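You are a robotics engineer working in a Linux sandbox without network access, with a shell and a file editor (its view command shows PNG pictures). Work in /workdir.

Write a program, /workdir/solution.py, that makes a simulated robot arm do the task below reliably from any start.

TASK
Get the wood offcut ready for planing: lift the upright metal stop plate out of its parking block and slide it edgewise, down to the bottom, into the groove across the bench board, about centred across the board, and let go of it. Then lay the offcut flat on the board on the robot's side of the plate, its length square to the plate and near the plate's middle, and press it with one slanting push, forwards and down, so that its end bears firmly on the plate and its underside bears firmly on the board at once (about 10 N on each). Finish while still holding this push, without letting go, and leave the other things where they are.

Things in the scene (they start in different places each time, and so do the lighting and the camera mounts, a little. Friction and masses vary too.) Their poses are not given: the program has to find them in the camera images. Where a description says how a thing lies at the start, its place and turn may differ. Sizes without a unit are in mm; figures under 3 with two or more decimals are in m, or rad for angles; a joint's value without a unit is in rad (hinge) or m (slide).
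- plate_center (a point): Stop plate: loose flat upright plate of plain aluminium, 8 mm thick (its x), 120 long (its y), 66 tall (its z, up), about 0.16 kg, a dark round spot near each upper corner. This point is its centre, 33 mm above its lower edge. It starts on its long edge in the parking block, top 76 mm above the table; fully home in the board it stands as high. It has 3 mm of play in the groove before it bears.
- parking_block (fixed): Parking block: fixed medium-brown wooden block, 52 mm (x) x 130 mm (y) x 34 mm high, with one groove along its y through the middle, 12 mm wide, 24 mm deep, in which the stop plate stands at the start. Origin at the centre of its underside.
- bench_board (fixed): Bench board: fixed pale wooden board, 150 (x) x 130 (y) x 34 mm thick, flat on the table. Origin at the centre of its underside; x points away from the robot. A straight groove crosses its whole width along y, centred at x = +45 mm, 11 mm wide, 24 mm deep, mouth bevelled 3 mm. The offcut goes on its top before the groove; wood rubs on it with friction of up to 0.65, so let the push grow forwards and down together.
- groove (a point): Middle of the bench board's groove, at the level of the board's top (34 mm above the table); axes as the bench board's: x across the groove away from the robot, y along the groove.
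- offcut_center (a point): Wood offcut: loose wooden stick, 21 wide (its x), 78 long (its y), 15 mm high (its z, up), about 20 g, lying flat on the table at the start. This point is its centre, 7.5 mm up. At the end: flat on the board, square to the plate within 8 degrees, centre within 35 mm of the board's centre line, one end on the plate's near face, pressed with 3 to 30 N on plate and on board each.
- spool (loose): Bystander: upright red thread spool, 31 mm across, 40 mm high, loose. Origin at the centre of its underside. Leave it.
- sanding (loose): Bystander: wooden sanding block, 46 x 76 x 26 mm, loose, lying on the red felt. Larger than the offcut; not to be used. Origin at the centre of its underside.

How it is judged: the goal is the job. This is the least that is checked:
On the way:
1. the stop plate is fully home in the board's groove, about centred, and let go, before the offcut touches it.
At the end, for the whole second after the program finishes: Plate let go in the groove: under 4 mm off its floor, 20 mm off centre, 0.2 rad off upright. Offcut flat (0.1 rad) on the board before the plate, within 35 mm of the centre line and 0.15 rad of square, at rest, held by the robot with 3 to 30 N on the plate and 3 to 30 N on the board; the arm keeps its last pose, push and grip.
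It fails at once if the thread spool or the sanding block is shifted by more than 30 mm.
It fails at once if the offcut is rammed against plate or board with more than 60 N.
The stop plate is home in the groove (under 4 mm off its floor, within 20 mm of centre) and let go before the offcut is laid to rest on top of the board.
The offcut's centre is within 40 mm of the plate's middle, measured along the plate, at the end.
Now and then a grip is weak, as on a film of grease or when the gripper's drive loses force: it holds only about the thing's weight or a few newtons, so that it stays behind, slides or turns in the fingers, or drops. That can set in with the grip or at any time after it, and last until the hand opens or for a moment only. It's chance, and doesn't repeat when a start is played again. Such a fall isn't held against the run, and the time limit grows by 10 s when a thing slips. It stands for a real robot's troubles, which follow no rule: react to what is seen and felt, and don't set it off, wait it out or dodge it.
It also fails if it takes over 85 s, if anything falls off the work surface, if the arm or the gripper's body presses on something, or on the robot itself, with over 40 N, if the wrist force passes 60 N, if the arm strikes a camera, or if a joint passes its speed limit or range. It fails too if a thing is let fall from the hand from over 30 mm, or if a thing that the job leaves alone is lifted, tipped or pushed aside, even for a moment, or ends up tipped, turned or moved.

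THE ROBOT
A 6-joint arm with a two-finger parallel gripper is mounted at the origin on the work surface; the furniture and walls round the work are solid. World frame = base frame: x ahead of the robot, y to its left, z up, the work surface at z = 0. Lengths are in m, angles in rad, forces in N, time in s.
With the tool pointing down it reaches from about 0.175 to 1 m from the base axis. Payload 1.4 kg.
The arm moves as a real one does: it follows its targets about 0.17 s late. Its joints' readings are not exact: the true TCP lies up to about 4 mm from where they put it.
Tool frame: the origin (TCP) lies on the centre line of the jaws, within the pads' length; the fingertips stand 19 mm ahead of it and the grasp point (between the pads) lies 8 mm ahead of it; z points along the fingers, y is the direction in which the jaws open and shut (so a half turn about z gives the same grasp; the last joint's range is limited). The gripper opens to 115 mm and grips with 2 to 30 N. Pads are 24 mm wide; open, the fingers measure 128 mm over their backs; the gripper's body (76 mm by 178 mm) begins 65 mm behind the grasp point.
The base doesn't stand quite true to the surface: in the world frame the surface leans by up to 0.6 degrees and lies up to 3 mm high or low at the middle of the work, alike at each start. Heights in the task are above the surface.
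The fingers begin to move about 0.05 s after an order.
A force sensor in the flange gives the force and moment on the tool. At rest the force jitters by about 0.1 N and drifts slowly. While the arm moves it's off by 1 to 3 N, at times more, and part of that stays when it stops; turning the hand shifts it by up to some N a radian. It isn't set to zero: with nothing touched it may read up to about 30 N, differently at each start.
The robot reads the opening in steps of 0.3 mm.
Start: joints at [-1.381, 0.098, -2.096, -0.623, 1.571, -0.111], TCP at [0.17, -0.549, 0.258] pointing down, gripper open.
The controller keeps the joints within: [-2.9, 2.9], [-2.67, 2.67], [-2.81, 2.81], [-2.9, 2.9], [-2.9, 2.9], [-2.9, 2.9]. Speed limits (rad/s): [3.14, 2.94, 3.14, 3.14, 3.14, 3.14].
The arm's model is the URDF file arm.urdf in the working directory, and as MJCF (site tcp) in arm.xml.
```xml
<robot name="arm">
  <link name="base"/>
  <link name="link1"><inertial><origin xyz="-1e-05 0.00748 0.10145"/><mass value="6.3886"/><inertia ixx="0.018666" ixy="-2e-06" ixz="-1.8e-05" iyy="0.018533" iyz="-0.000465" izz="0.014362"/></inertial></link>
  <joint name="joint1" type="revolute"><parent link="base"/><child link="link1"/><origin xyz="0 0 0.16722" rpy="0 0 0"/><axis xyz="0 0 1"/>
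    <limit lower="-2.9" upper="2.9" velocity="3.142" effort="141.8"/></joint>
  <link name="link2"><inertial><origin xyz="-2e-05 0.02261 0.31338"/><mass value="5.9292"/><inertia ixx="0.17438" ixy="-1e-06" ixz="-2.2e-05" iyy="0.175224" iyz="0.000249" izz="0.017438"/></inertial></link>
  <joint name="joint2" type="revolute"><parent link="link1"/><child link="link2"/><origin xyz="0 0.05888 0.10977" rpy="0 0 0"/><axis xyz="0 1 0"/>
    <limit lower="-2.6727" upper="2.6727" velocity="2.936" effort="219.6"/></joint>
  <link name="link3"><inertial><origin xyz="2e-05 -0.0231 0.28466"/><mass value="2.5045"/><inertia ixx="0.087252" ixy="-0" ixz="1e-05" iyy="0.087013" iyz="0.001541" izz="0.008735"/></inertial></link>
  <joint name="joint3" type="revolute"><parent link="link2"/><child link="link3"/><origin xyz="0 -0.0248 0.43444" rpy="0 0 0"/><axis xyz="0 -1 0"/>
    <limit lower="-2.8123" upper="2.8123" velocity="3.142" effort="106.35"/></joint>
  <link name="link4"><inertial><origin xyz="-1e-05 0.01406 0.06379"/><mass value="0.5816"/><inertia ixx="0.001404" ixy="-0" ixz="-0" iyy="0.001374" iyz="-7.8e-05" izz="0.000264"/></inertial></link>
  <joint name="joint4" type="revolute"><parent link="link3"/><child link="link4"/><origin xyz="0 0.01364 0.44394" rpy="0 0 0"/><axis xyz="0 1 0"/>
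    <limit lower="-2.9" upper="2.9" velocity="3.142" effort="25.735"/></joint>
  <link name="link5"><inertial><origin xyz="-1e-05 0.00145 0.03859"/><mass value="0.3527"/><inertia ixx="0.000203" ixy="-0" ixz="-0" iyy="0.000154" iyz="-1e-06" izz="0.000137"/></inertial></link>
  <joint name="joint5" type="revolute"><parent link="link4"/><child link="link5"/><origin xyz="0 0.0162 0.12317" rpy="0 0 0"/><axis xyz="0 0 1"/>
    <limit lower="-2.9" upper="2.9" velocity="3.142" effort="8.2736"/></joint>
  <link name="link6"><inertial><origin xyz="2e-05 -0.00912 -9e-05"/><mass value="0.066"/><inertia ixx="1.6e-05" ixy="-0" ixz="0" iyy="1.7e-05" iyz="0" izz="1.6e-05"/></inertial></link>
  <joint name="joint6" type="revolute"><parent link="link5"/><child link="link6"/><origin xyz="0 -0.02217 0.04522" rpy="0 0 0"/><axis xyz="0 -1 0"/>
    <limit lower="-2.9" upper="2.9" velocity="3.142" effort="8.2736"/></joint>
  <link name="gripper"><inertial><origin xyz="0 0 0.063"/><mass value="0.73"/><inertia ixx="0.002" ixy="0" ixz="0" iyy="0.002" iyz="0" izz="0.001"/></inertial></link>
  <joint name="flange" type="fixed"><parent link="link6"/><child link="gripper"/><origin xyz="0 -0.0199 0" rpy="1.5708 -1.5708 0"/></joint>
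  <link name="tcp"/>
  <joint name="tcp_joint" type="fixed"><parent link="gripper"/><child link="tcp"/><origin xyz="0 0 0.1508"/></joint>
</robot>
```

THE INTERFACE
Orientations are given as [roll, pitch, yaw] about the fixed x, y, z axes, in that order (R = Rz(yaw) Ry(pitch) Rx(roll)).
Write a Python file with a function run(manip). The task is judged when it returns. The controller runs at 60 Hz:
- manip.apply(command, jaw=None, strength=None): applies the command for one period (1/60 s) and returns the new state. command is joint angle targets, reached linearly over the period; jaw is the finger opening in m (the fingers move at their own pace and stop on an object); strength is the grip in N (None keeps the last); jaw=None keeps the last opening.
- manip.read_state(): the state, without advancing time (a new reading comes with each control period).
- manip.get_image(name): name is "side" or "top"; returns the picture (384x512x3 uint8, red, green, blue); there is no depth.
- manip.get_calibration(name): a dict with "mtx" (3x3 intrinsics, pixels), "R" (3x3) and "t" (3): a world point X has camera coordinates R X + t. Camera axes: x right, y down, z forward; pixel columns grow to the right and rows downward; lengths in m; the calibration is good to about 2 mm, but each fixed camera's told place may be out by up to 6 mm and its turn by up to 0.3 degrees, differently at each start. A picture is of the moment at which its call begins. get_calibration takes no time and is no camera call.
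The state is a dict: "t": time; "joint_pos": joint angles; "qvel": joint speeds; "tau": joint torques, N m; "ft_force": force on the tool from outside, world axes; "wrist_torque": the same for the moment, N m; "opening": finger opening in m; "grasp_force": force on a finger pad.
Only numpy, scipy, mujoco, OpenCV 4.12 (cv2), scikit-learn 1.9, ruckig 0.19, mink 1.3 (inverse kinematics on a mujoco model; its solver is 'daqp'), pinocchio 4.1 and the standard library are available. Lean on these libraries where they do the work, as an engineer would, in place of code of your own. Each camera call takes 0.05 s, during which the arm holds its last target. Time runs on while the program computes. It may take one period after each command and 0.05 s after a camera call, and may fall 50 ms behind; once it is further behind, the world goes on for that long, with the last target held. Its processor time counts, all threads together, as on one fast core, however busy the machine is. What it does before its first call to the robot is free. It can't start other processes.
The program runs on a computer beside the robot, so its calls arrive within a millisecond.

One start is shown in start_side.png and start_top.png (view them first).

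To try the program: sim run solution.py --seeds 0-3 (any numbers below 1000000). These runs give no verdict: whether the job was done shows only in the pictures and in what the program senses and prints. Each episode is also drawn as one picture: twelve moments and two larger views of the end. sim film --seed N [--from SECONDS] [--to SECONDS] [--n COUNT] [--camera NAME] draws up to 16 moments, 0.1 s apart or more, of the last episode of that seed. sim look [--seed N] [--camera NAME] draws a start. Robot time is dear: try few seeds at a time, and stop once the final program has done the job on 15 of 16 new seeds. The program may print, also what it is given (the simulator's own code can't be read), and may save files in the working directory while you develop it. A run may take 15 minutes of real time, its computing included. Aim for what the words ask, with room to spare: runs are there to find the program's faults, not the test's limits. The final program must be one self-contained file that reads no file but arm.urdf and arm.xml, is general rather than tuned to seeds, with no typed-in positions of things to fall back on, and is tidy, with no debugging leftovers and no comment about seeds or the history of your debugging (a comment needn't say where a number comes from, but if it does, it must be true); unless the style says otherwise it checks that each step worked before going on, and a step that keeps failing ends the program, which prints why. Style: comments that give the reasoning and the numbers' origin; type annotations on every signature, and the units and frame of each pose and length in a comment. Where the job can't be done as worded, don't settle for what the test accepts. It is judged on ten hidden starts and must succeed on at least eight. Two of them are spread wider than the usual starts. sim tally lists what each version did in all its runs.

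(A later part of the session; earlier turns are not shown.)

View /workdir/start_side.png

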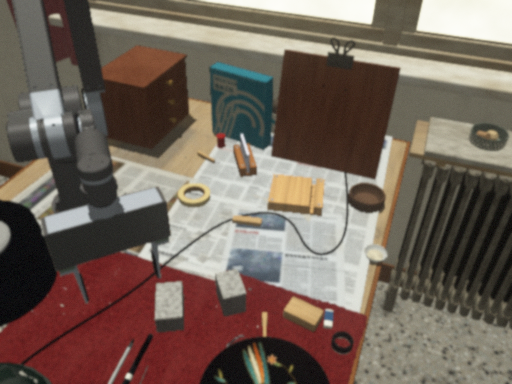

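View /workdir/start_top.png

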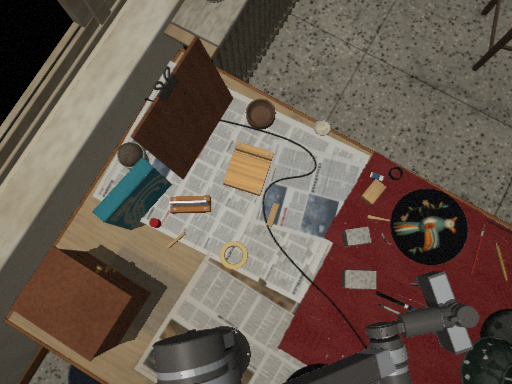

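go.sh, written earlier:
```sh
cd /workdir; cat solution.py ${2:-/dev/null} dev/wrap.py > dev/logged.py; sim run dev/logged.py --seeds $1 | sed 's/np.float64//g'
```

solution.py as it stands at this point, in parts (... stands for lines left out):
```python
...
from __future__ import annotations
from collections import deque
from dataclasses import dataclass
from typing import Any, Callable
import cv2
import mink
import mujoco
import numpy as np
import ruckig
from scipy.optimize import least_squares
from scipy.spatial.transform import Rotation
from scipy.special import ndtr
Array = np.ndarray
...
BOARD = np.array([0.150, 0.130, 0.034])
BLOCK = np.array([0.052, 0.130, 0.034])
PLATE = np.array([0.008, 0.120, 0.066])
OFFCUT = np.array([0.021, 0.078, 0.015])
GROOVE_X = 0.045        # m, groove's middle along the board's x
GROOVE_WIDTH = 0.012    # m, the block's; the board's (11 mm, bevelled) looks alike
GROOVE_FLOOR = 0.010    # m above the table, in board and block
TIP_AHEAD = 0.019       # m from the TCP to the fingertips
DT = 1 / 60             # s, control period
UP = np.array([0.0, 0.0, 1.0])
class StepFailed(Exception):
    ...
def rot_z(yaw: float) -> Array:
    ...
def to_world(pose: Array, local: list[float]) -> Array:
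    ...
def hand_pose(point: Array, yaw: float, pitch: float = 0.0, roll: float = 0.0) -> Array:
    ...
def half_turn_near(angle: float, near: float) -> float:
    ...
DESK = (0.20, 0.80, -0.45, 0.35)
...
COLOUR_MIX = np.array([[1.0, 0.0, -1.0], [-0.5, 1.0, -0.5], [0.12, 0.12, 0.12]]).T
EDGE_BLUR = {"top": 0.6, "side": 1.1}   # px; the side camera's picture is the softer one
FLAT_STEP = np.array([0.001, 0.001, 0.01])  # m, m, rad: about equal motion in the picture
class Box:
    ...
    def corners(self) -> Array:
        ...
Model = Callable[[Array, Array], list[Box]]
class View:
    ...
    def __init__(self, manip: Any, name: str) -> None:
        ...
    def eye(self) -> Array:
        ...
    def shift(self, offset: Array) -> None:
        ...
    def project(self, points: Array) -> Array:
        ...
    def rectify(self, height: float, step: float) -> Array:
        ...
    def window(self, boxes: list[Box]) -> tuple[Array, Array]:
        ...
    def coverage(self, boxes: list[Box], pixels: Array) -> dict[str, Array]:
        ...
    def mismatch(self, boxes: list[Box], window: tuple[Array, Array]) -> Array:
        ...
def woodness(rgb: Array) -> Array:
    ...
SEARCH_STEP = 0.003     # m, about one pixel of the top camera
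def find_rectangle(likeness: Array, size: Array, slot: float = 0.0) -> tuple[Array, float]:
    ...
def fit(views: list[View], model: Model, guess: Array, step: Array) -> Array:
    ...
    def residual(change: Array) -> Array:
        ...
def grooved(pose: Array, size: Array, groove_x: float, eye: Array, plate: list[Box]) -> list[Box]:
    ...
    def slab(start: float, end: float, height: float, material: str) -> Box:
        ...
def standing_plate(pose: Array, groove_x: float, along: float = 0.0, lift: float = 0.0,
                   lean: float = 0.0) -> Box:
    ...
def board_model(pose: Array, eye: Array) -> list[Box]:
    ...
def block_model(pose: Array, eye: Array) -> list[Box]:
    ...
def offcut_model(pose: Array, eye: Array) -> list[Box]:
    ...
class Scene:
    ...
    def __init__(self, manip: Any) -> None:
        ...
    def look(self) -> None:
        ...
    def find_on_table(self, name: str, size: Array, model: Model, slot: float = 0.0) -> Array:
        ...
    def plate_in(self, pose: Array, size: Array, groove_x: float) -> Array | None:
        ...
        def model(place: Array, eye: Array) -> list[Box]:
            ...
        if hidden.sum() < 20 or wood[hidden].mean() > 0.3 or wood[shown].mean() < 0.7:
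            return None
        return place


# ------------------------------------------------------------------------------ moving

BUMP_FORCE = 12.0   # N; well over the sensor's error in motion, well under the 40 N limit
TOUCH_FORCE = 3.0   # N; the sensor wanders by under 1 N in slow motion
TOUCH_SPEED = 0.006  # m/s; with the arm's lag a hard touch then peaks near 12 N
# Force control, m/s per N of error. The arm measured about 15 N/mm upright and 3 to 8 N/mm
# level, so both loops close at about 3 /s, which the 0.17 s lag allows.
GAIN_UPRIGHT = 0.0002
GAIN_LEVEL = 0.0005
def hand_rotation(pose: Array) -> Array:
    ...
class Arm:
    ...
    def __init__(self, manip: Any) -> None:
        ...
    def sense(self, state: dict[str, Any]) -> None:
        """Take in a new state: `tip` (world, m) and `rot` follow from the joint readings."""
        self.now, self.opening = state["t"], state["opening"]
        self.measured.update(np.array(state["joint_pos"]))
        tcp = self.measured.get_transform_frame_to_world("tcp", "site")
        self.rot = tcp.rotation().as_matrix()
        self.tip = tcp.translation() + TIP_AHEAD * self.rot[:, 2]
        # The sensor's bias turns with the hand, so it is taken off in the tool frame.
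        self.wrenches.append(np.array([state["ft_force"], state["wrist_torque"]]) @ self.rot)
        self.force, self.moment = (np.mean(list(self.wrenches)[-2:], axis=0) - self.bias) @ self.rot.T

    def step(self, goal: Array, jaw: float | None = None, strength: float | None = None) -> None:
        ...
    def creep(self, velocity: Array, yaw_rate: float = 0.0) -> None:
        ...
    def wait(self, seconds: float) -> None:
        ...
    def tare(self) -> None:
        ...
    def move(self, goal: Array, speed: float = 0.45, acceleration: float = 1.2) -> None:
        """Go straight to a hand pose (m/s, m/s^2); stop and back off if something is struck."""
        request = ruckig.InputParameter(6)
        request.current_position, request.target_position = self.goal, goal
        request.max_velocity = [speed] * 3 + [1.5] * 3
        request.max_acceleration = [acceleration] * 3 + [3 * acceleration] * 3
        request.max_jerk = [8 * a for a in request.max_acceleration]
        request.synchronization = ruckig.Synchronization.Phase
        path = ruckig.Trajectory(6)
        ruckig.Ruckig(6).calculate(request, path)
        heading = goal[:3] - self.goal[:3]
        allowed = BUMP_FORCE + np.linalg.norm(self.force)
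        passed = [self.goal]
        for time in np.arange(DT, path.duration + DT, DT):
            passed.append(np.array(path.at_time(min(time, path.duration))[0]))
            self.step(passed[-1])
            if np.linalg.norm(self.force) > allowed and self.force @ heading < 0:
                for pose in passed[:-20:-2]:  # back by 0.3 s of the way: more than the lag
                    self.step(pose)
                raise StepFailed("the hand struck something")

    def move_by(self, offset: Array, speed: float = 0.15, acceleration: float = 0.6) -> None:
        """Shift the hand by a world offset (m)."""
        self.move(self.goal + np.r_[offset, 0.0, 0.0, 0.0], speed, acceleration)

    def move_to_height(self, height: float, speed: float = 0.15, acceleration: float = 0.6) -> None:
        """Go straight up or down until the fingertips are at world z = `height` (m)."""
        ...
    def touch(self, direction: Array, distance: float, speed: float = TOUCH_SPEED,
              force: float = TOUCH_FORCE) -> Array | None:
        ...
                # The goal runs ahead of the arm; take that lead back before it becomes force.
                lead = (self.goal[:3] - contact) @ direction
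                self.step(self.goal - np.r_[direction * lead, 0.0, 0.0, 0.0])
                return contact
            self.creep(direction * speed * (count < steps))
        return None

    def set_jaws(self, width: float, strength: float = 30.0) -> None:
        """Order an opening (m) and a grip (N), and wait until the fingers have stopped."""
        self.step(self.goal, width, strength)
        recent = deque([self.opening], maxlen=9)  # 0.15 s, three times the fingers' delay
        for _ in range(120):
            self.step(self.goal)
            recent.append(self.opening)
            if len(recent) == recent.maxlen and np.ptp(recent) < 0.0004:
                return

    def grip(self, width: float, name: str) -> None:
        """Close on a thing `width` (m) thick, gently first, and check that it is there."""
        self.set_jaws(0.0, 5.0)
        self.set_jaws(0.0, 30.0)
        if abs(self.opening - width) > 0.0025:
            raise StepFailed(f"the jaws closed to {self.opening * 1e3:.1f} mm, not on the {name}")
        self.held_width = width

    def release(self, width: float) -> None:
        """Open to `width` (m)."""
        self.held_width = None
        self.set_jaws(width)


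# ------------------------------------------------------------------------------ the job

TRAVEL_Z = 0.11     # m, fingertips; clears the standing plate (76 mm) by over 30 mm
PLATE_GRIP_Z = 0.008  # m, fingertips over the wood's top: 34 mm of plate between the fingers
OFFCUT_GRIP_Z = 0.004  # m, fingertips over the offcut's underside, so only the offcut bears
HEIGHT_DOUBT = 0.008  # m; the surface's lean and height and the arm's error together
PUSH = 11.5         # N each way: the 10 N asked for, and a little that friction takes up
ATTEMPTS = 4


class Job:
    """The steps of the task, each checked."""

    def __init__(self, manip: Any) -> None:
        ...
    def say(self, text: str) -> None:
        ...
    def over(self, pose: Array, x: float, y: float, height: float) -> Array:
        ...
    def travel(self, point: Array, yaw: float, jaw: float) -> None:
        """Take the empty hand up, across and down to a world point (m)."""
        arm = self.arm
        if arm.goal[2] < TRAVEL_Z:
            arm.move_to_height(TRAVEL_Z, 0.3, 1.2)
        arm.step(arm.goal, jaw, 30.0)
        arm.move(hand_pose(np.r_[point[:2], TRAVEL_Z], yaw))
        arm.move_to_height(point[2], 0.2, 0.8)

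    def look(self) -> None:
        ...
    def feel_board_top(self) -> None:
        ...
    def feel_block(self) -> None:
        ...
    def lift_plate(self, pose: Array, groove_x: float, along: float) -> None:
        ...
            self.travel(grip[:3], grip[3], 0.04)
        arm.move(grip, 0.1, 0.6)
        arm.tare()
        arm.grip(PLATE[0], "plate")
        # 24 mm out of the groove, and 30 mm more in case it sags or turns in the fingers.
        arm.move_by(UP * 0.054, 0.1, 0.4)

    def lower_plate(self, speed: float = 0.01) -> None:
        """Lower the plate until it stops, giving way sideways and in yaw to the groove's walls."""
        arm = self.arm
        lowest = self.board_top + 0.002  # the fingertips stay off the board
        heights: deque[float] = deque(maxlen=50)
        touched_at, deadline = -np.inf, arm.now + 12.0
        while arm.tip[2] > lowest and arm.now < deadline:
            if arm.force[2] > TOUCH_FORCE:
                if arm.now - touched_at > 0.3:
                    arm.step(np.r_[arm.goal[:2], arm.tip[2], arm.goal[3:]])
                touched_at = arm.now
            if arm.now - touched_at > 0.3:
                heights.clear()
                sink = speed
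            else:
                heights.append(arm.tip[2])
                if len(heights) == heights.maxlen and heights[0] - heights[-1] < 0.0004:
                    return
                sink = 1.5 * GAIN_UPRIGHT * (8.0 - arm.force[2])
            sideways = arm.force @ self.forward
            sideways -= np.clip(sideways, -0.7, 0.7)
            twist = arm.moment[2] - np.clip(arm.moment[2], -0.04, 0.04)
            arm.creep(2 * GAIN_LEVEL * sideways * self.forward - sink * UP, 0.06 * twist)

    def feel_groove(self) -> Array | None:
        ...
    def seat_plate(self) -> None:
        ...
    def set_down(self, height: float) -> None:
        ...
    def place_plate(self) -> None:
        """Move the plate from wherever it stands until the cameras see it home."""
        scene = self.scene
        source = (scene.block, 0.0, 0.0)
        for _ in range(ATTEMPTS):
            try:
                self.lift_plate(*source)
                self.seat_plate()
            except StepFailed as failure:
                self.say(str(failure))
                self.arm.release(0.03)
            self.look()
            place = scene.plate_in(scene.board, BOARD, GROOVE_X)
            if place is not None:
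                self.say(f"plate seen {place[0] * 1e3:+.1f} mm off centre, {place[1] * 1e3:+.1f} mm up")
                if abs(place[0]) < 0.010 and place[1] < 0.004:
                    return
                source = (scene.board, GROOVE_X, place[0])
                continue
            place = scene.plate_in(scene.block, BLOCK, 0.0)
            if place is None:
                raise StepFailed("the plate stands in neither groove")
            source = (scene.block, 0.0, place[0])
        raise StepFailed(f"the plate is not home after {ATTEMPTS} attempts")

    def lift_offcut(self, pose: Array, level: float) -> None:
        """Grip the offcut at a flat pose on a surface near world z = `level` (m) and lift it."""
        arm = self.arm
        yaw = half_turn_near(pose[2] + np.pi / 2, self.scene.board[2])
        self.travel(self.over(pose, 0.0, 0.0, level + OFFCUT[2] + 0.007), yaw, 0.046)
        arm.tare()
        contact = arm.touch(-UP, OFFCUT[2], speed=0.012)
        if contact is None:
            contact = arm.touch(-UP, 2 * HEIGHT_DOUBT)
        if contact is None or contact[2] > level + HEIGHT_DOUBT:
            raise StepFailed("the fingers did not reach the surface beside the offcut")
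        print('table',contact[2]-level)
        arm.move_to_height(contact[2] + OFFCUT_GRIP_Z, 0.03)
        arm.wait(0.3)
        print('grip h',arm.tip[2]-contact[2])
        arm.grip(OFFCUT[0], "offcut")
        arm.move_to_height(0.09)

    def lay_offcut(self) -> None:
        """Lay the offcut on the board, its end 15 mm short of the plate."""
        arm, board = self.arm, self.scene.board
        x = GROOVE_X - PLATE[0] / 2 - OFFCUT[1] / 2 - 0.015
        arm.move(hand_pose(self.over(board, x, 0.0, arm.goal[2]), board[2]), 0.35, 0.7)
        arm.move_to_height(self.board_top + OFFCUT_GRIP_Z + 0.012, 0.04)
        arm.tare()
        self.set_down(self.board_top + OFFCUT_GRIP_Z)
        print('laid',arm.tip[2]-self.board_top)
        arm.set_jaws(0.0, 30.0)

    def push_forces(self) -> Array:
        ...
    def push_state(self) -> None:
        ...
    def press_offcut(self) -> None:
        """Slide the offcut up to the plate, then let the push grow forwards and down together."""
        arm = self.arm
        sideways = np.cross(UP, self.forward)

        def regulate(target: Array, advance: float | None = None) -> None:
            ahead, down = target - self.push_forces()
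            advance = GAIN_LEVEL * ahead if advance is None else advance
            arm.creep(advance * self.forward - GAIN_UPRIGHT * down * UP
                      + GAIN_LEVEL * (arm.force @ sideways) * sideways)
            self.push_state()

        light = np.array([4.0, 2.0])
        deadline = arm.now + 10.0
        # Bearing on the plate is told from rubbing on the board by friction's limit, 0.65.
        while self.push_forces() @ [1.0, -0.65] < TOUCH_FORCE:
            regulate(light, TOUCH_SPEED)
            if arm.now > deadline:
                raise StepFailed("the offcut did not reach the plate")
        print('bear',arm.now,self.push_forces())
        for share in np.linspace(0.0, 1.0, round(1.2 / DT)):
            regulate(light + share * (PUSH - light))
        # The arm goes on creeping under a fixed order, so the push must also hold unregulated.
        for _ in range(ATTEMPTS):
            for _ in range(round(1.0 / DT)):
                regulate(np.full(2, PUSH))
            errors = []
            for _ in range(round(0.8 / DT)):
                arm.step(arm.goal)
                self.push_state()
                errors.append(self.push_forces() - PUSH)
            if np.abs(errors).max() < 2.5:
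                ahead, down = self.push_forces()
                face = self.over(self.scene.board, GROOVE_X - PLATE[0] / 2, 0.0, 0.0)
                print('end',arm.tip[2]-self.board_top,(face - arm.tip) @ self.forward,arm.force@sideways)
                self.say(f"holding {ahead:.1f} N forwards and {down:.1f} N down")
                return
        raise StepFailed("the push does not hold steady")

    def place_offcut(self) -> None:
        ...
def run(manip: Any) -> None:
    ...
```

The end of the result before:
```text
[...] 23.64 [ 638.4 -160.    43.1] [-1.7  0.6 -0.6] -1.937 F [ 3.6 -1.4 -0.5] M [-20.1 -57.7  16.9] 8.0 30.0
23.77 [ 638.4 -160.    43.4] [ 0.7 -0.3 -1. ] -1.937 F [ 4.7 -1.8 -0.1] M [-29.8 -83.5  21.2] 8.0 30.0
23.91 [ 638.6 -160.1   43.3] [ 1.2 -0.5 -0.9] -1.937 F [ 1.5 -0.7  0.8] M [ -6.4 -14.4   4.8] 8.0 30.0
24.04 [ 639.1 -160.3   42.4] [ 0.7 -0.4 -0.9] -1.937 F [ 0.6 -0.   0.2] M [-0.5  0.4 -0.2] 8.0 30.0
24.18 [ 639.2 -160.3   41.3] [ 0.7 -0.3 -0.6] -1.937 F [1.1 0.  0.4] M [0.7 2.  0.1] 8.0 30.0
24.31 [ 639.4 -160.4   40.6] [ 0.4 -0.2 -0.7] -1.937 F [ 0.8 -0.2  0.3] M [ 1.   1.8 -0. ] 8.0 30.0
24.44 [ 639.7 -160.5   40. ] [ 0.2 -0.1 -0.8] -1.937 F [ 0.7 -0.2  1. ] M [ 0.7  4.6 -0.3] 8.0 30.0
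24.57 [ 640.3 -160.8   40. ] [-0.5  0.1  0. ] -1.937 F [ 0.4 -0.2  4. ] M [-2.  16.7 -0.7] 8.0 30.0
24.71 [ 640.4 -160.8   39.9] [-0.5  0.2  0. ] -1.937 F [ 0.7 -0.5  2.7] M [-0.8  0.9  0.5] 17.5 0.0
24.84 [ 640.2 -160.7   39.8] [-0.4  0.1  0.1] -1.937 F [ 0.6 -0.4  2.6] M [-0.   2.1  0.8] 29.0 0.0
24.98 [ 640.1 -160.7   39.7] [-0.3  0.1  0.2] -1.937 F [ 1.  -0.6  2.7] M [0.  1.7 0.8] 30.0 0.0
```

```bash
cd /workdir; cat > dev/ed.py <<'E'
def edit(pairs):
    s=open('/workdir/solution.py').read()
    for a,b in pairs:
        if isinstance(a,tuple):
            i=s.index(a[0]);j=s.index(a[1],i);s=s[:i]+b+s[j:]
        else:
            assert s.count(a)==1,(s.count(a),a);s=s.replace(a,b)
    open('/workdir/solution.py','w').write(s)
E
python - <<'E'
import sys;sys.path.insert(0,'dev')
from ed import edit
edit([
('self.now, self.opening = state["t"], state["opening"]','self.now, self.opening, self.squeeze = state["t"], state["opening"], state["grasp_force"]'),
(('        allowed = BUMP_FORCE','    def move_by'),'''        passed, felt = [self.goal], deque([self.force], maxlen=15)
        for time in np.arange(DT, path.duration + DT, DT):
            passed.append(np.array(path.at_time(min(time, path.duration))[0]))
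            self.step(passed[-1])
            felt.append(self.force)
            # The sensor's error grows slowly over a long move; a knock comes within 0.25 s.
            jump = felt[-1] - felt[0]
            grown = np.linalg.norm(felt[-1]) > np.linalg.norm(felt[0])
            if np.linalg.norm(jump) > BUMP_FORCE and grown and jump @ heading < 0:
                for pose in passed[:-20:-2]:  # back by 0.3 s of the way: more than the lag
                    self.step(pose)
                raise StepFailed("the hand struck something")

'''),
('width: float, strength: float = 30.0)','width: float, strength: float | None = None)'),
(('    def grip(','    def release'),'''    def grip(self, width: float, name: str) -> None:
        """Close on a thing `width` (m) thick, gently first, and check that it is held firmly."""
        for _ in range(3):
            self.set_jaws(0.0, 5.0)
            self.set_jaws(0.0, GRIP)
            if abs(self.opening - width) > 0.0025:
                raise StepFailed(f"the jaws closed to {self.opening * 1e3:.1f} mm, not on the {name}")
            if self.squeeze > GRIP / 2:
                self.held_width = width
                return
            print(f"the grip on the {name} is only {self.squeeze:.1f} N; gripping again")
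            self.release(width + 0.02)
        raise StepFailed(f"the grip on the {name} stays weak")

'''),
('arm.step(arm.goal, jaw, 30.0)','arm.step(arm.goal, jaw)'),
('arm.set_jaws(0.0, 30.0)','arm.set_jaws(0.0, GRIP)'),
('BUMP_FORCE = 12.0 ','GRIP = 30.0         # N, the most the gripper gives\nBUMP_FORCE = 12.0 '),
('''                heights.append(arm.tip[2])
                if len(heights) == heights.maxlen and heights[0] - heights[-1] < 0.0004:
                    return
                sink = 1.5 * GAIN_UPRIGHT * (8.0 - arm.force[2])
''','''                heights.append(arm.tip[2])
                stalled = len(heights) == heights.maxlen and heights[0] - heights[-1] < 0.0004
                if stalled or abs(arm.tip[2] - self.board_top - PLATE_GRIP_Z) < 0.004:
                    return
                sink = 1.5 * GAIN_UPRIGHT * (11.0 - arm.force[2])
'''),
('deque(maxlen=50)','deque(maxlen=90)'),
('speed: float = 0.01) -> None','speed: float = 0.012) -> None'),
('PUSH = 11.5 ','PUSH = 12.5 '),
('OFFCUT_GRIP_Z + 0.012, 0.04)','OFFCUT_GRIP_Z + 0.007, 0.05)'),
(('        light = np.array([4.0, 2.0])','        # The arm goes on'),'''        light = np.array([4.0, 2.0])
        deadline = arm.now + 12.0
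        face = self.over(self.scene.board, GROOVE_X - PLATE[0] / 2, 0.0, 0.0)
        # Bearing on the plate is told from rubbing on the board (friction up to 0.65, so
        # 1.3 N under this light push) by the forward force.
        while self.push_forces()[0] < light[0]:
            gap = (face - arm.tip) @ self.forward - OFFCUT[1] / 2
            regulate(light, 0.008 if gap > 0.004 else 0.003)
            if arm.now > deadline:
                raise StepFailed("the offcut did not reach the plate")
        arm.wait(0.25)
        start = np.clip(self.push_forces(), light, PUSH)
        print('bear',arm.now,self.push_forces())
        for share in np.linspace(0.0, 1.0, round(1.0 / DT)):
            regulate(start + share * (PUSH - start))
'''),
])
E
bash dev/go.sh 1,3-9 | grep -v -e drawn -e '^    bench' -e '^    parking'
```

```text
seed 1: ran (45.44 s, 0.72 s of it while the program computed)
  peaks (forces smoothed over 0.04 s; joint_speed as a share of its limit): {'wrist_N': 18.09, 'joint_speed': 0.57}
  printed:
      5.4 s  board's top felt at 33.0 mm
    spare -1.4999999999980307e-06 4.044280439228584
     10.2 s  parking block felt +0.7 mm from where it is seen
    stopped 0.0075442693537131 [-3.86593625  1.00818935  8.46583829] -2.220446049250313e-16
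    walls 0.0020984858203203236
     21.3 s  groove felt -0.4 mm from the aim
    plate_in [-0.00313264 -0.00010286  0.01119566] 209 0.00063987455 0.9905589
     24.7 s  plate seen -3.1 mm off centre, -0.1 mm up
    offcut 0.9631795287132263
    table 0.0018046559688033037
    grip h 0.004097332438568545
    laid 0.004214974807488545
    bear 41.3417 [5.31412504 6.13622945]
    end 0.004019967733289186 0.035303895415690484 0.13728977670134085
     44.1 s  holding 12.4 N forwards and 13.1 N down
    run_18543096 weak: []
seed 3: ran (55.72 s, 0.62 s of it while the program computed)
  peaks (forces smoothed over 0.04 s; joint_speed as a share of its limit): {'wrist_N': 21.52, 'joint_speed': 0.69}
  printed:
      5.2 s  board's top felt at 33.1 mm
    spare -1.4999999999980307e-06 -2.6608354337950186
     10.0 s  parking block felt -0.2 mm from where it is seen
    stopped 0.03423177982042548 [ 0.05580375 -0.86180354  9.80282489] 0.0011052955056753966
     20.5 s  the plate missed the groove; trying beside
    stopped 0.0334855115450462 [-0.28782917 -0.78809871  9.61477633] 0.004944565227179565
     25.5 s  the plate missed the groove; trying beside
    stopped 0.009703505509289709 [-0.27090107  0.34264805  5.55238642] 0.004944565227179565
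    walls 0.003135722217334162
     30.6 s  groove felt -4.9 mm from the aim
    plate_in [-0.00047078  0.0007723   0.00659251] 188 0.0 0.9879568
     33.9 s  plate seen -0.5 mm off centre, +0.8 mm up
    offcut 0.968465268611908
    table 0.00210360265162118
    grip h 0.004065455726907651
    the grip on the offcut is only 0.7 N; gripping again
    laid 0.0040951045665819155
    bear 49.8167 [7.14636335 9.66864379]
    end 0.003964312797921629 0.03978233161068747 -0.30695300471579023
     54.4 s  holding 11.8 N forwards and 14.2 N down
    run_18549423 weak: [((14.93), (14.97), (19.9), (0.008))]
seed 4: ran (46.28 s, 0.73 s of it while the program computed)
  peaks (forces smoothed over 0.04 s; joint_speed as a share of its limit): {'wrist_N': 17.87, 'joint_speed': 0.6}
  printed:
      5.5 s  board's top felt at 32.7 mm
    spare 0.0003175000000000018 5.910298876274064
     10.6 s  parking block felt +1.7 mm from where it is seen
    stopped 0.0050072599181830435 [-0.33624533  0.11188522  5.03943059] 0.0026126825928436404
    walls 0.002274887339639258
     22.3 s  groove felt +1.3 mm from the aim
    plate_in [-0.0034105  -0.00286221  0.00893623] 209 0.0 0.99025935
     25.7 s  plate seen -3.4 mm off centre, -2.9 mm up
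    offcut 0.991675078868866
    table 0.000927440338124929
    grip h 0.004061282181578418
    laid 0.004438261068657301
    bear 42.1833 [6.25599742 6.40570696]
    end 0.004077429971767847 0.03760698006161388 -0.1502269423472498
     45.0 s  holding 12.7 N forwards and 12.9 N down
    run_18544294 weak: []
seed 5: ran (45.47 s, 0.68 s of it while the program computed)
  peaks (forces smoothed over 0.04 s; joint_speed as a share of its limit): {'wrist_N': 17.85, 'joint_speed': 0.58}
  printed:
      5.5 s  board's top felt at 32.3 mm
    spare 0.0011150000000000014 -5.125231267281941
     10.4 s  parking block felt -1.6 mm from where it is seen
    stopped 0.005103567965164715 [-0.12927281  0.16539075  5.55970111] 0.00019814881907831428
    walls 0.0026730628241580243
     22.1 s  groove felt +1.9 mm from the aim
    plate_in [ 0.00233204 -0.00117649 -0.00062779] 207 0.004981984 0.9924948
     25.5 s  plate seen +2.3 mm off centre, -1.2 mm up
    offcut 0.989854097366333
    table 0.0016081115864298376
    grip h 0.0040715138665467915
    laid 0.003953377189773413
    bear 41.3667 [4.63864818 5.4052939 ]
    end 0.0037999267954047303 0.035914033311035744 0.04898500220818808
     44.2 s  holding 12.8 N forwards and 12.9 N down
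    run_18543971 weak: []
seed 6: ran (45.33 s, 0.68 s of it while the program computed)
  peaks (forces smoothed over 0.04 s; joint_speed as a share of its limit): {'wrist_N': 18.02, 'joint_speed': 0.6}
  printed:
      5.5 s  board's top felt at 32.8 mm
    spare 0.0041455 -6.180828667668737
     10.4 s  parking block felt -4.5 mm from where it is seen
    stopped 0.0049711421237933415 [-5.42620744  1.171974   11.03493959] 0.0005070603709642629
    walls 0.002724162204893447
     22.3 s  groove felt -1.0 mm from the aim
    plate_in [ 0.00057468 -0.00060212 -0.00450827] 201 0.0009905632 0.92419404
     25.6 s  plate seen +0.6 mm off centre, -0.6 mm up
    offcut 0.9682127237319946
    table 0.0008195172651817885
    grip h 0.004084565615084801
    laid 0.004234613367223736
    bear 41.2333 [6.79880819 7.05646515]
    end 0.004065539793960182 0.03785959348779242 0.12877747752264354
     44.0 s  holding 12.6 N forwards and 13.0 N down
    run_18566639 weak: []
seed 7: ran (44.98 s, 0.68 s of it while the program computed)
  peaks (forces smoothed over 0.04 s; joint_speed as a share of its limit): {'wrist_N': 18.94, 'joint_speed': 0.69}
  printed:
      5.4 s  board's top felt at 33.5 mm
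    spare -1.4999999999980307e-06 -1.5014498315011118
     10.2 s  parking block felt -0.1 mm from where it is seen
    stopped 0.007318265769608388 [-0.46574245  0.50143896  4.74726876] 0.003345681587754834
    walls 0.0029635933437375055
     21.8 s  groove felt -1.4 mm from the aim
    plate_in [ 0.00072293 -0.0007936   0.00744742] 201 2.4208064e-05 0.9888498
     25.2 s  plate seen +0.7 mm off centre, -0.8 mm up
    offcut 0.9862421154975891
    table 0.0027097373826241826
    grip h 0.004076465937131343
    laid 0.00405144836746401
    bear 40.8833 [3.65328388 4.50937343]
    end 0.003880914818481844 0.03849248860295607 -0.10678966798859908
     43.7 s  holding 12.7 N forwards and 14.0 N down
    run_18567289 weak: []
seed 8: ran (45.26 s, 0.69 s of it while the program computed)
  peaks (forces smoothed over 0.04 s; joint_speed as a share of its limit): {'wrist_N': 18.3, 'joint_speed': 0.63}
  printed:
      5.3 s  board's top felt at 33.4 mm
    spare 0.0027100000000000006 -6.157968170759773
     10.1 s  parking block felt -3.1 mm from where it is seen
    stopped 0.0055573611197269265 [-0.84488091  0.02354065  4.74584565] 0.0
    walls 0.0021262799644709476
     21.7 s  groove felt -0.1 mm from the aim
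    plate_in [ 0.00053743 -0.00214927 -0.00132772] 188 0.029694669 0.98830277
     25.0 s  plate seen +0.5 mm off centre, -2.1 mm up
    offcut 0.9922810196876526
    table -0.00039741999541124604
    grip h 0.0040678794164024125
    laid 0.003969194219507324
    bear 41.1583 [5.8108701  6.28055089]
    end 0.0038143526157611712 0.035161123063969714 0.012850252136317995
     44.0 s  holding 12.3 N forwards and 13.5 N down
    run_18570121 weak: []
seed 9: ran (48.12 s, 0.8 s of it while the program computed)
  peaks (forces smoothed over 0.04 s; joint_speed as a share of its limit): {'wrist_N': 18.23, 'joint_speed': 0.55}
  printed:
      5.5 s  board's top felt at 32.7 mm
    spare 0.0033480000000000003 -5.4826543632885745
     10.5 s  parking block felt -3.8 mm from where it is seen
    the grip on the plate is only 7.6 N; gripping again
    stopped 0.004758223066159792 [-0.06474849  0.60299338  4.9797294 ] 0.0036445466213947952
    walls 0.0027897286202105166
     24.0 s  groove felt +1.8 mm from the aim
    plate_in [ 0.00111052 -0.00408465  0.0242475 ] 208 0.0 0.9902522
     27.4 s  plate seen +1.1 mm off centre, -4.1 mm up
    offcut 0.9832227230072021
    table 0.0004397158479027344
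    grip h 0.004046901765329659
    laid 0.004419370390193536
    bear 44.0167 [5.54640548 5.40034841]
    end 0.004044308574815136 0.03752920585781658 0.023540330045400966
     46.8 s  holding 12.6 N forwards and 12.7 N down
    run_18575512 weak: []
8 run
```

```bash
cd /workdir; python - <<'E'
import sys;sys.path.insert(0,'dev')
from ed import edit
edit([
('        arm.move_to_height(0.09)\n','        arm.move_to_height(self.board_top + OFFCUT_GRIP_Z + 0.02)\n'),
('place[1] < 0.004','place[1] < 0.007'),
])
E
cat > dev/inj.py <<'E'

import json,os
def _take():
    for i,c in enumerate(json.load(open('/workdir/dev/faults.json'))):
        try: os.close(os.open('/workdir/data/lock_%d'%i,os.O_CREAT|os.O_EXCL));return c
        except FileExistsError: pass
_C=_take();print('FAULT',_C)
_S=dict(t0=None,done=False,job=None)
_ji=Job.__init__
def _init(self,m):
    _S['job']=self;_ji(self,m)
    if 'yaw' in _C:self.scene.board[2]+=_C['yaw']
Job.__init__=_init
if 'aim' in _C:
    _sp=Job.seat_plate
    def _seat(self):
        if not _S.get('aimed'):self.offset=self.offset+self.forward*_C['aim'];_S['aimed']=1
        _sp(self)
    Job.seat_plate=_seat
_st=Arm.step
def _step(self,goal,jaw=None,strength=None):
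    if 'w' in _C and not _S['done']:
        if _S['t0'] is None and self.held_width==_C['w']:_S['t0']=self.now
        if _S['t0'] is not None:
            t=self.now-_S['t0']-_C['t']
            if t>0 and not _S.get('said'):_S['said']=1;print('inject at',self.now,self.tip)
            if t>_C['d']:jaw=0.;_S['done']=True
            elif t>0:jaw=_C['w']+_C.get('gap',.002)
    _st(self,goal,jaw,strength)
Arm.step=_step
E
cat > dev/gof.sh <<'E'
cd /workdir; rm -f data/lock_*; echo "$2" > dev/faults.json; bash dev/go.sh $1 dev/inj.py | grep -v -e '^    bench' -e '^    parking' -e spare -e 'grip h' -e printed -e felt.at
E
bash dev/gof.sh 0,2,4,5,6,7 '[{"w":0.021,"t":1.3,"d":0.3},{"w":0.021,"t":1.7,"d":0.3},{"w":0.021,"t":2.2,"d":0.3},{"w":0.021,"t":1.5,"d":0.3},{"w":0.008,"t":1.6,"d":0.3,"gap":0.001},{"w":0.008,"t":2.1,"d":0.3,"gap":0.001}]'
```

```text
seed 0: ran (55.71 s, 0.81 s of it while the program computed)
  peaks (forces smoothed over 0.04 s; joint_speed as a share of its limit): {'wrist_N': 18.64, 'joint_speed': 0.59}
    FAULT {'w': 0.021, 't': 1.3, 'd': 0.3}
     10.4 s  parking block felt -0.3 mm from where it is seen
    stopped 0.00674255794770489 [0.20097408 0.02812014 3.97584043] 0.0051391579066943915
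    walls 0.0030242993100492873
     22.1 s  groove felt -1.6 mm from the aim
    plate_in [-3.32889766e-05 -5.58013640e-04  1.13566157e-02] 224 0.0 0.9902866
     25.6 s  plate seen -0.0 mm off centre, -0.6 mm up
    offcut 0.9487692713737488
    table 0.002513305503836636
    inject at 34.0167 [ 0.54688292 -0.04035218  0.05586059]
     34.5 s  the hand is empty: the thing slipped out
    offcut 0.9530224204063416
    table 0.0016177139756327862
    laid 0.003960793809023047
    bear 51.6083 [4.70569721 6.03482812]
    end 0.003798347871670396 0.036572549885428664 -0.02178769017390423
     54.4 s  holding 12.4 N forwards and 13.5 N down
    run_18663438 weak: [((34.08), (34.5), (0.0), (0.021))]
seed 2: ran (73.05 s, 0.92 s of it while the program computed)
  peaks (forces smoothed over 0.04 s; joint_speed as a share of its limit): {'wrist_N': 17.61, 'joint_speed': 0.67}
    FAULT {'w': 0.021, 't': 1.5, 'd': 0.3}
     10.1 s  parking block felt -4.6 mm from where it is seen
    stopped 0.006774020366106748 [-4.18742046  1.42209999  7.49479071] 0.0006361347936520989
    walls 0.0025111148700457373
     21.5 s  groove felt -0.8 mm from the aim
    plate_in [-0.00243972 -0.00070114  0.00574018] 196 0.0 0.9905273
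     24.9 s  plate seen -2.4 mm off centre, -0.7 mm up
    offcut 0.9811074137687683
    table 0.0018223124930875044
    inject at 33.6667 [ 0.54764788 -0.0761669   0.05683496]
     34.1 s  the hand is empty: the thing slipped out
    offcut 0.822249710559845
    table -0.0021295321221144713
     44.8 s  the jaws closed to 0.3 mm, not on the offcut
    offcut 0.8184942603111267
    table -0.0021325918746389547
     56.4 s  the jaws closed to 0.3 mm, not on the offcut
    offcut 0.8218442797660828
    table -0.002127388829143914
     68.1 s  the jaws closed to 0.3 mm, not on the offcut
    Giving up: the offcut is not pressed home after 4 attempts
    run_18676116 weak: [((33.73), (34.13), (0.0), (0.021))]
seed 4: ran (74.67 s, 0.95 s of it while the program computed)
  peaks (forces smoothed over 0.04 s; joint_speed as a share of its limit): {'wrist_N': 17.47, 'joint_speed': 0.6}
    FAULT {'w': 0.021, 't': 2.2, 'd': 0.3}
     10.6 s  parking block felt +1.7 mm from where it is seen
    stopped 0.005007231931600749 [-0.42319599  0.21440428  5.17636756] 0.0026962016780489595
    walls 0.002261634340643087
     22.3 s  groove felt +1.3 mm from the aim
    plate_in [-0.00347633 -0.00312984  0.00901056] 207 0.0 0.9902747
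     25.7 s  plate seen -3.5 mm off centre, -3.1 mm up
    offcut 0.9913464784622192
    table 0.0009284897596654081
    inject at 35.4333 [ 0.60043177 -0.19495807  0.05516863]
     35.9 s  the hand is empty: the thing slipped out
    offcut 0.8388696908950806
    table -0.0016733416732499853
     46.6 s  the jaws closed to 0.3 mm, not on the offcut
    offcut 0.8366295695304871
    table -0.0016727897851479892
     58.2 s  the jaws closed to 0.3 mm, not on the offcut
    offcut 0.835694432258606
    table -0.001646219780133639
     69.7 s  the jaws closed to 0.3 mm, not on the offcut
    Giving up: the offcut is not pressed home after 4 attempts
    run_18674723 weak: [((35.5), (35.92), (0.0), (0.021))]
seed 5: ran (73.05 s, 0.92 s of it while the program computed)
  peaks (forces smoothed over 0.04 s; joint_speed as a share of its limit): {'wrist_N': 16.46, 'joint_speed': 0.58}
    FAULT {'w': 0.021, 't': 1.7, 'd': 0.3}
     10.4 s  parking block felt -1.6 mm from where it is seen
    stopped 0.005105562320395177 [-0.21743289  0.22395971  5.32804499] 0.00010306219653433146
    walls 0.0026403049901733634
     22.1 s  groove felt +1.9 mm from the aim
    plate_in [ 0.00238056 -0.00127656 -0.00037103] 207 0.005431793 0.9924954
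     25.5 s  plate seen +2.4 mm off centre, -1.3 mm up
    offcut 0.9898554086685181
    table 0.0016084627287816615
    inject at 34.025 [ 0.58010825 -0.2416779   0.05511122]
     34.5 s  the hand is empty: the thing slipped out
    offcut 0.8110681772232056
    table -0.0013120678689787883
     45.1 s  the jaws closed to 0.3 mm, not on the offcut
    offcut 0.8126369714736938
    table -0.0013138656568387475
     56.6 s  the jaws closed to 0.3 mm, not on the offcut
    offcut 0.8116518259048462
    table -0.001312570743480821
     68.1 s  the jaws closed to 0.3 mm, not on the offcut
    Giving up: the offcut is not pressed home after 4 attempts
    run_18672418 weak: [((34.09), (34.49), (0.0), (0.021))]
seed 6: ran (19.3 s, 0.98 s of it while the program computed)
  peaks (forces smoothed over 0.04 s; joint_speed as a share of its limit): {'wrist_N': 12.93, 'joint_speed': 0.62}
    FAULT {'w': 0.008, 't': 1.6, 'd': 0.3, 'gap': 0.001}
     10.4 s  parking block felt -4.5 mm from where it is seen
    inject at 14.4333 [0.52950957 0.00841883 0.09472807]
     14.8 s  the hand is empty: the thing slipped out
    plate_in [ 5.17734894e-05  1.59511634e-02 -1.37925654e-01] 166 0.96349794 0.92330724
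    plate_in [-0.00692404  0.00205655 -0.06431149] 82 1.0 0.95625776
    Giving up: the plate stands in neither groove
    run_18676466 weak: [((14.5), (14.85), (0.0), (0.008))]
seed 7: ran (36.04 s, 0.71 s of it while the program computed)
  peaks (forces smoothed over 0.04 s; joint_speed as a share of its limit): {'wrist_N': 18.73, 'joint_speed': 0.69}
    FAULT {'w': 0.008, 't': 2.1, 'd': 0.3, 'gap': 0.001}
     10.2 s  parking block felt -0.1 mm from where it is seen
    inject at 14.375 [ 0.62144867 -0.1189913   0.09425914]
     14.8 s  the hand is empty: the thing slipped out
    plate_in [ 0.00018343 -0.00244848 -0.01832624] 180 0.0 0.988395
     17.1 s  plate seen +0.2 mm off centre, -2.4 mm up
    offcut 0.98655104637146
    table 0.0027042053048514543
    laid 0.004050077579930998
    bear 31.9417 [6.60297287 7.63961728]
    end 0.003877253710570995 0.038731841496534934 0.024537843253508485
     34.7 s  holding 12.7 N forwards and 14.5 N down
    run_18692353 weak: [((14.44), (14.78), (0.0), (0.008))]
seed 0 drawn, picture: /workdir/pics/film_30_0.png
seed 2 drawn, picture: /workdir/pics/film_30_2.png
seed 4 drawn, picture: /workdir/pics/film_30_4.png
seed 5 drawn, picture: /workdir/pics/film_30_5.png
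seed 6 drawn, picture: /workdir/pics/film_30_6.png
seed 7 drawn, picture: /workdir/pics/film_30_7.png
6 run
```

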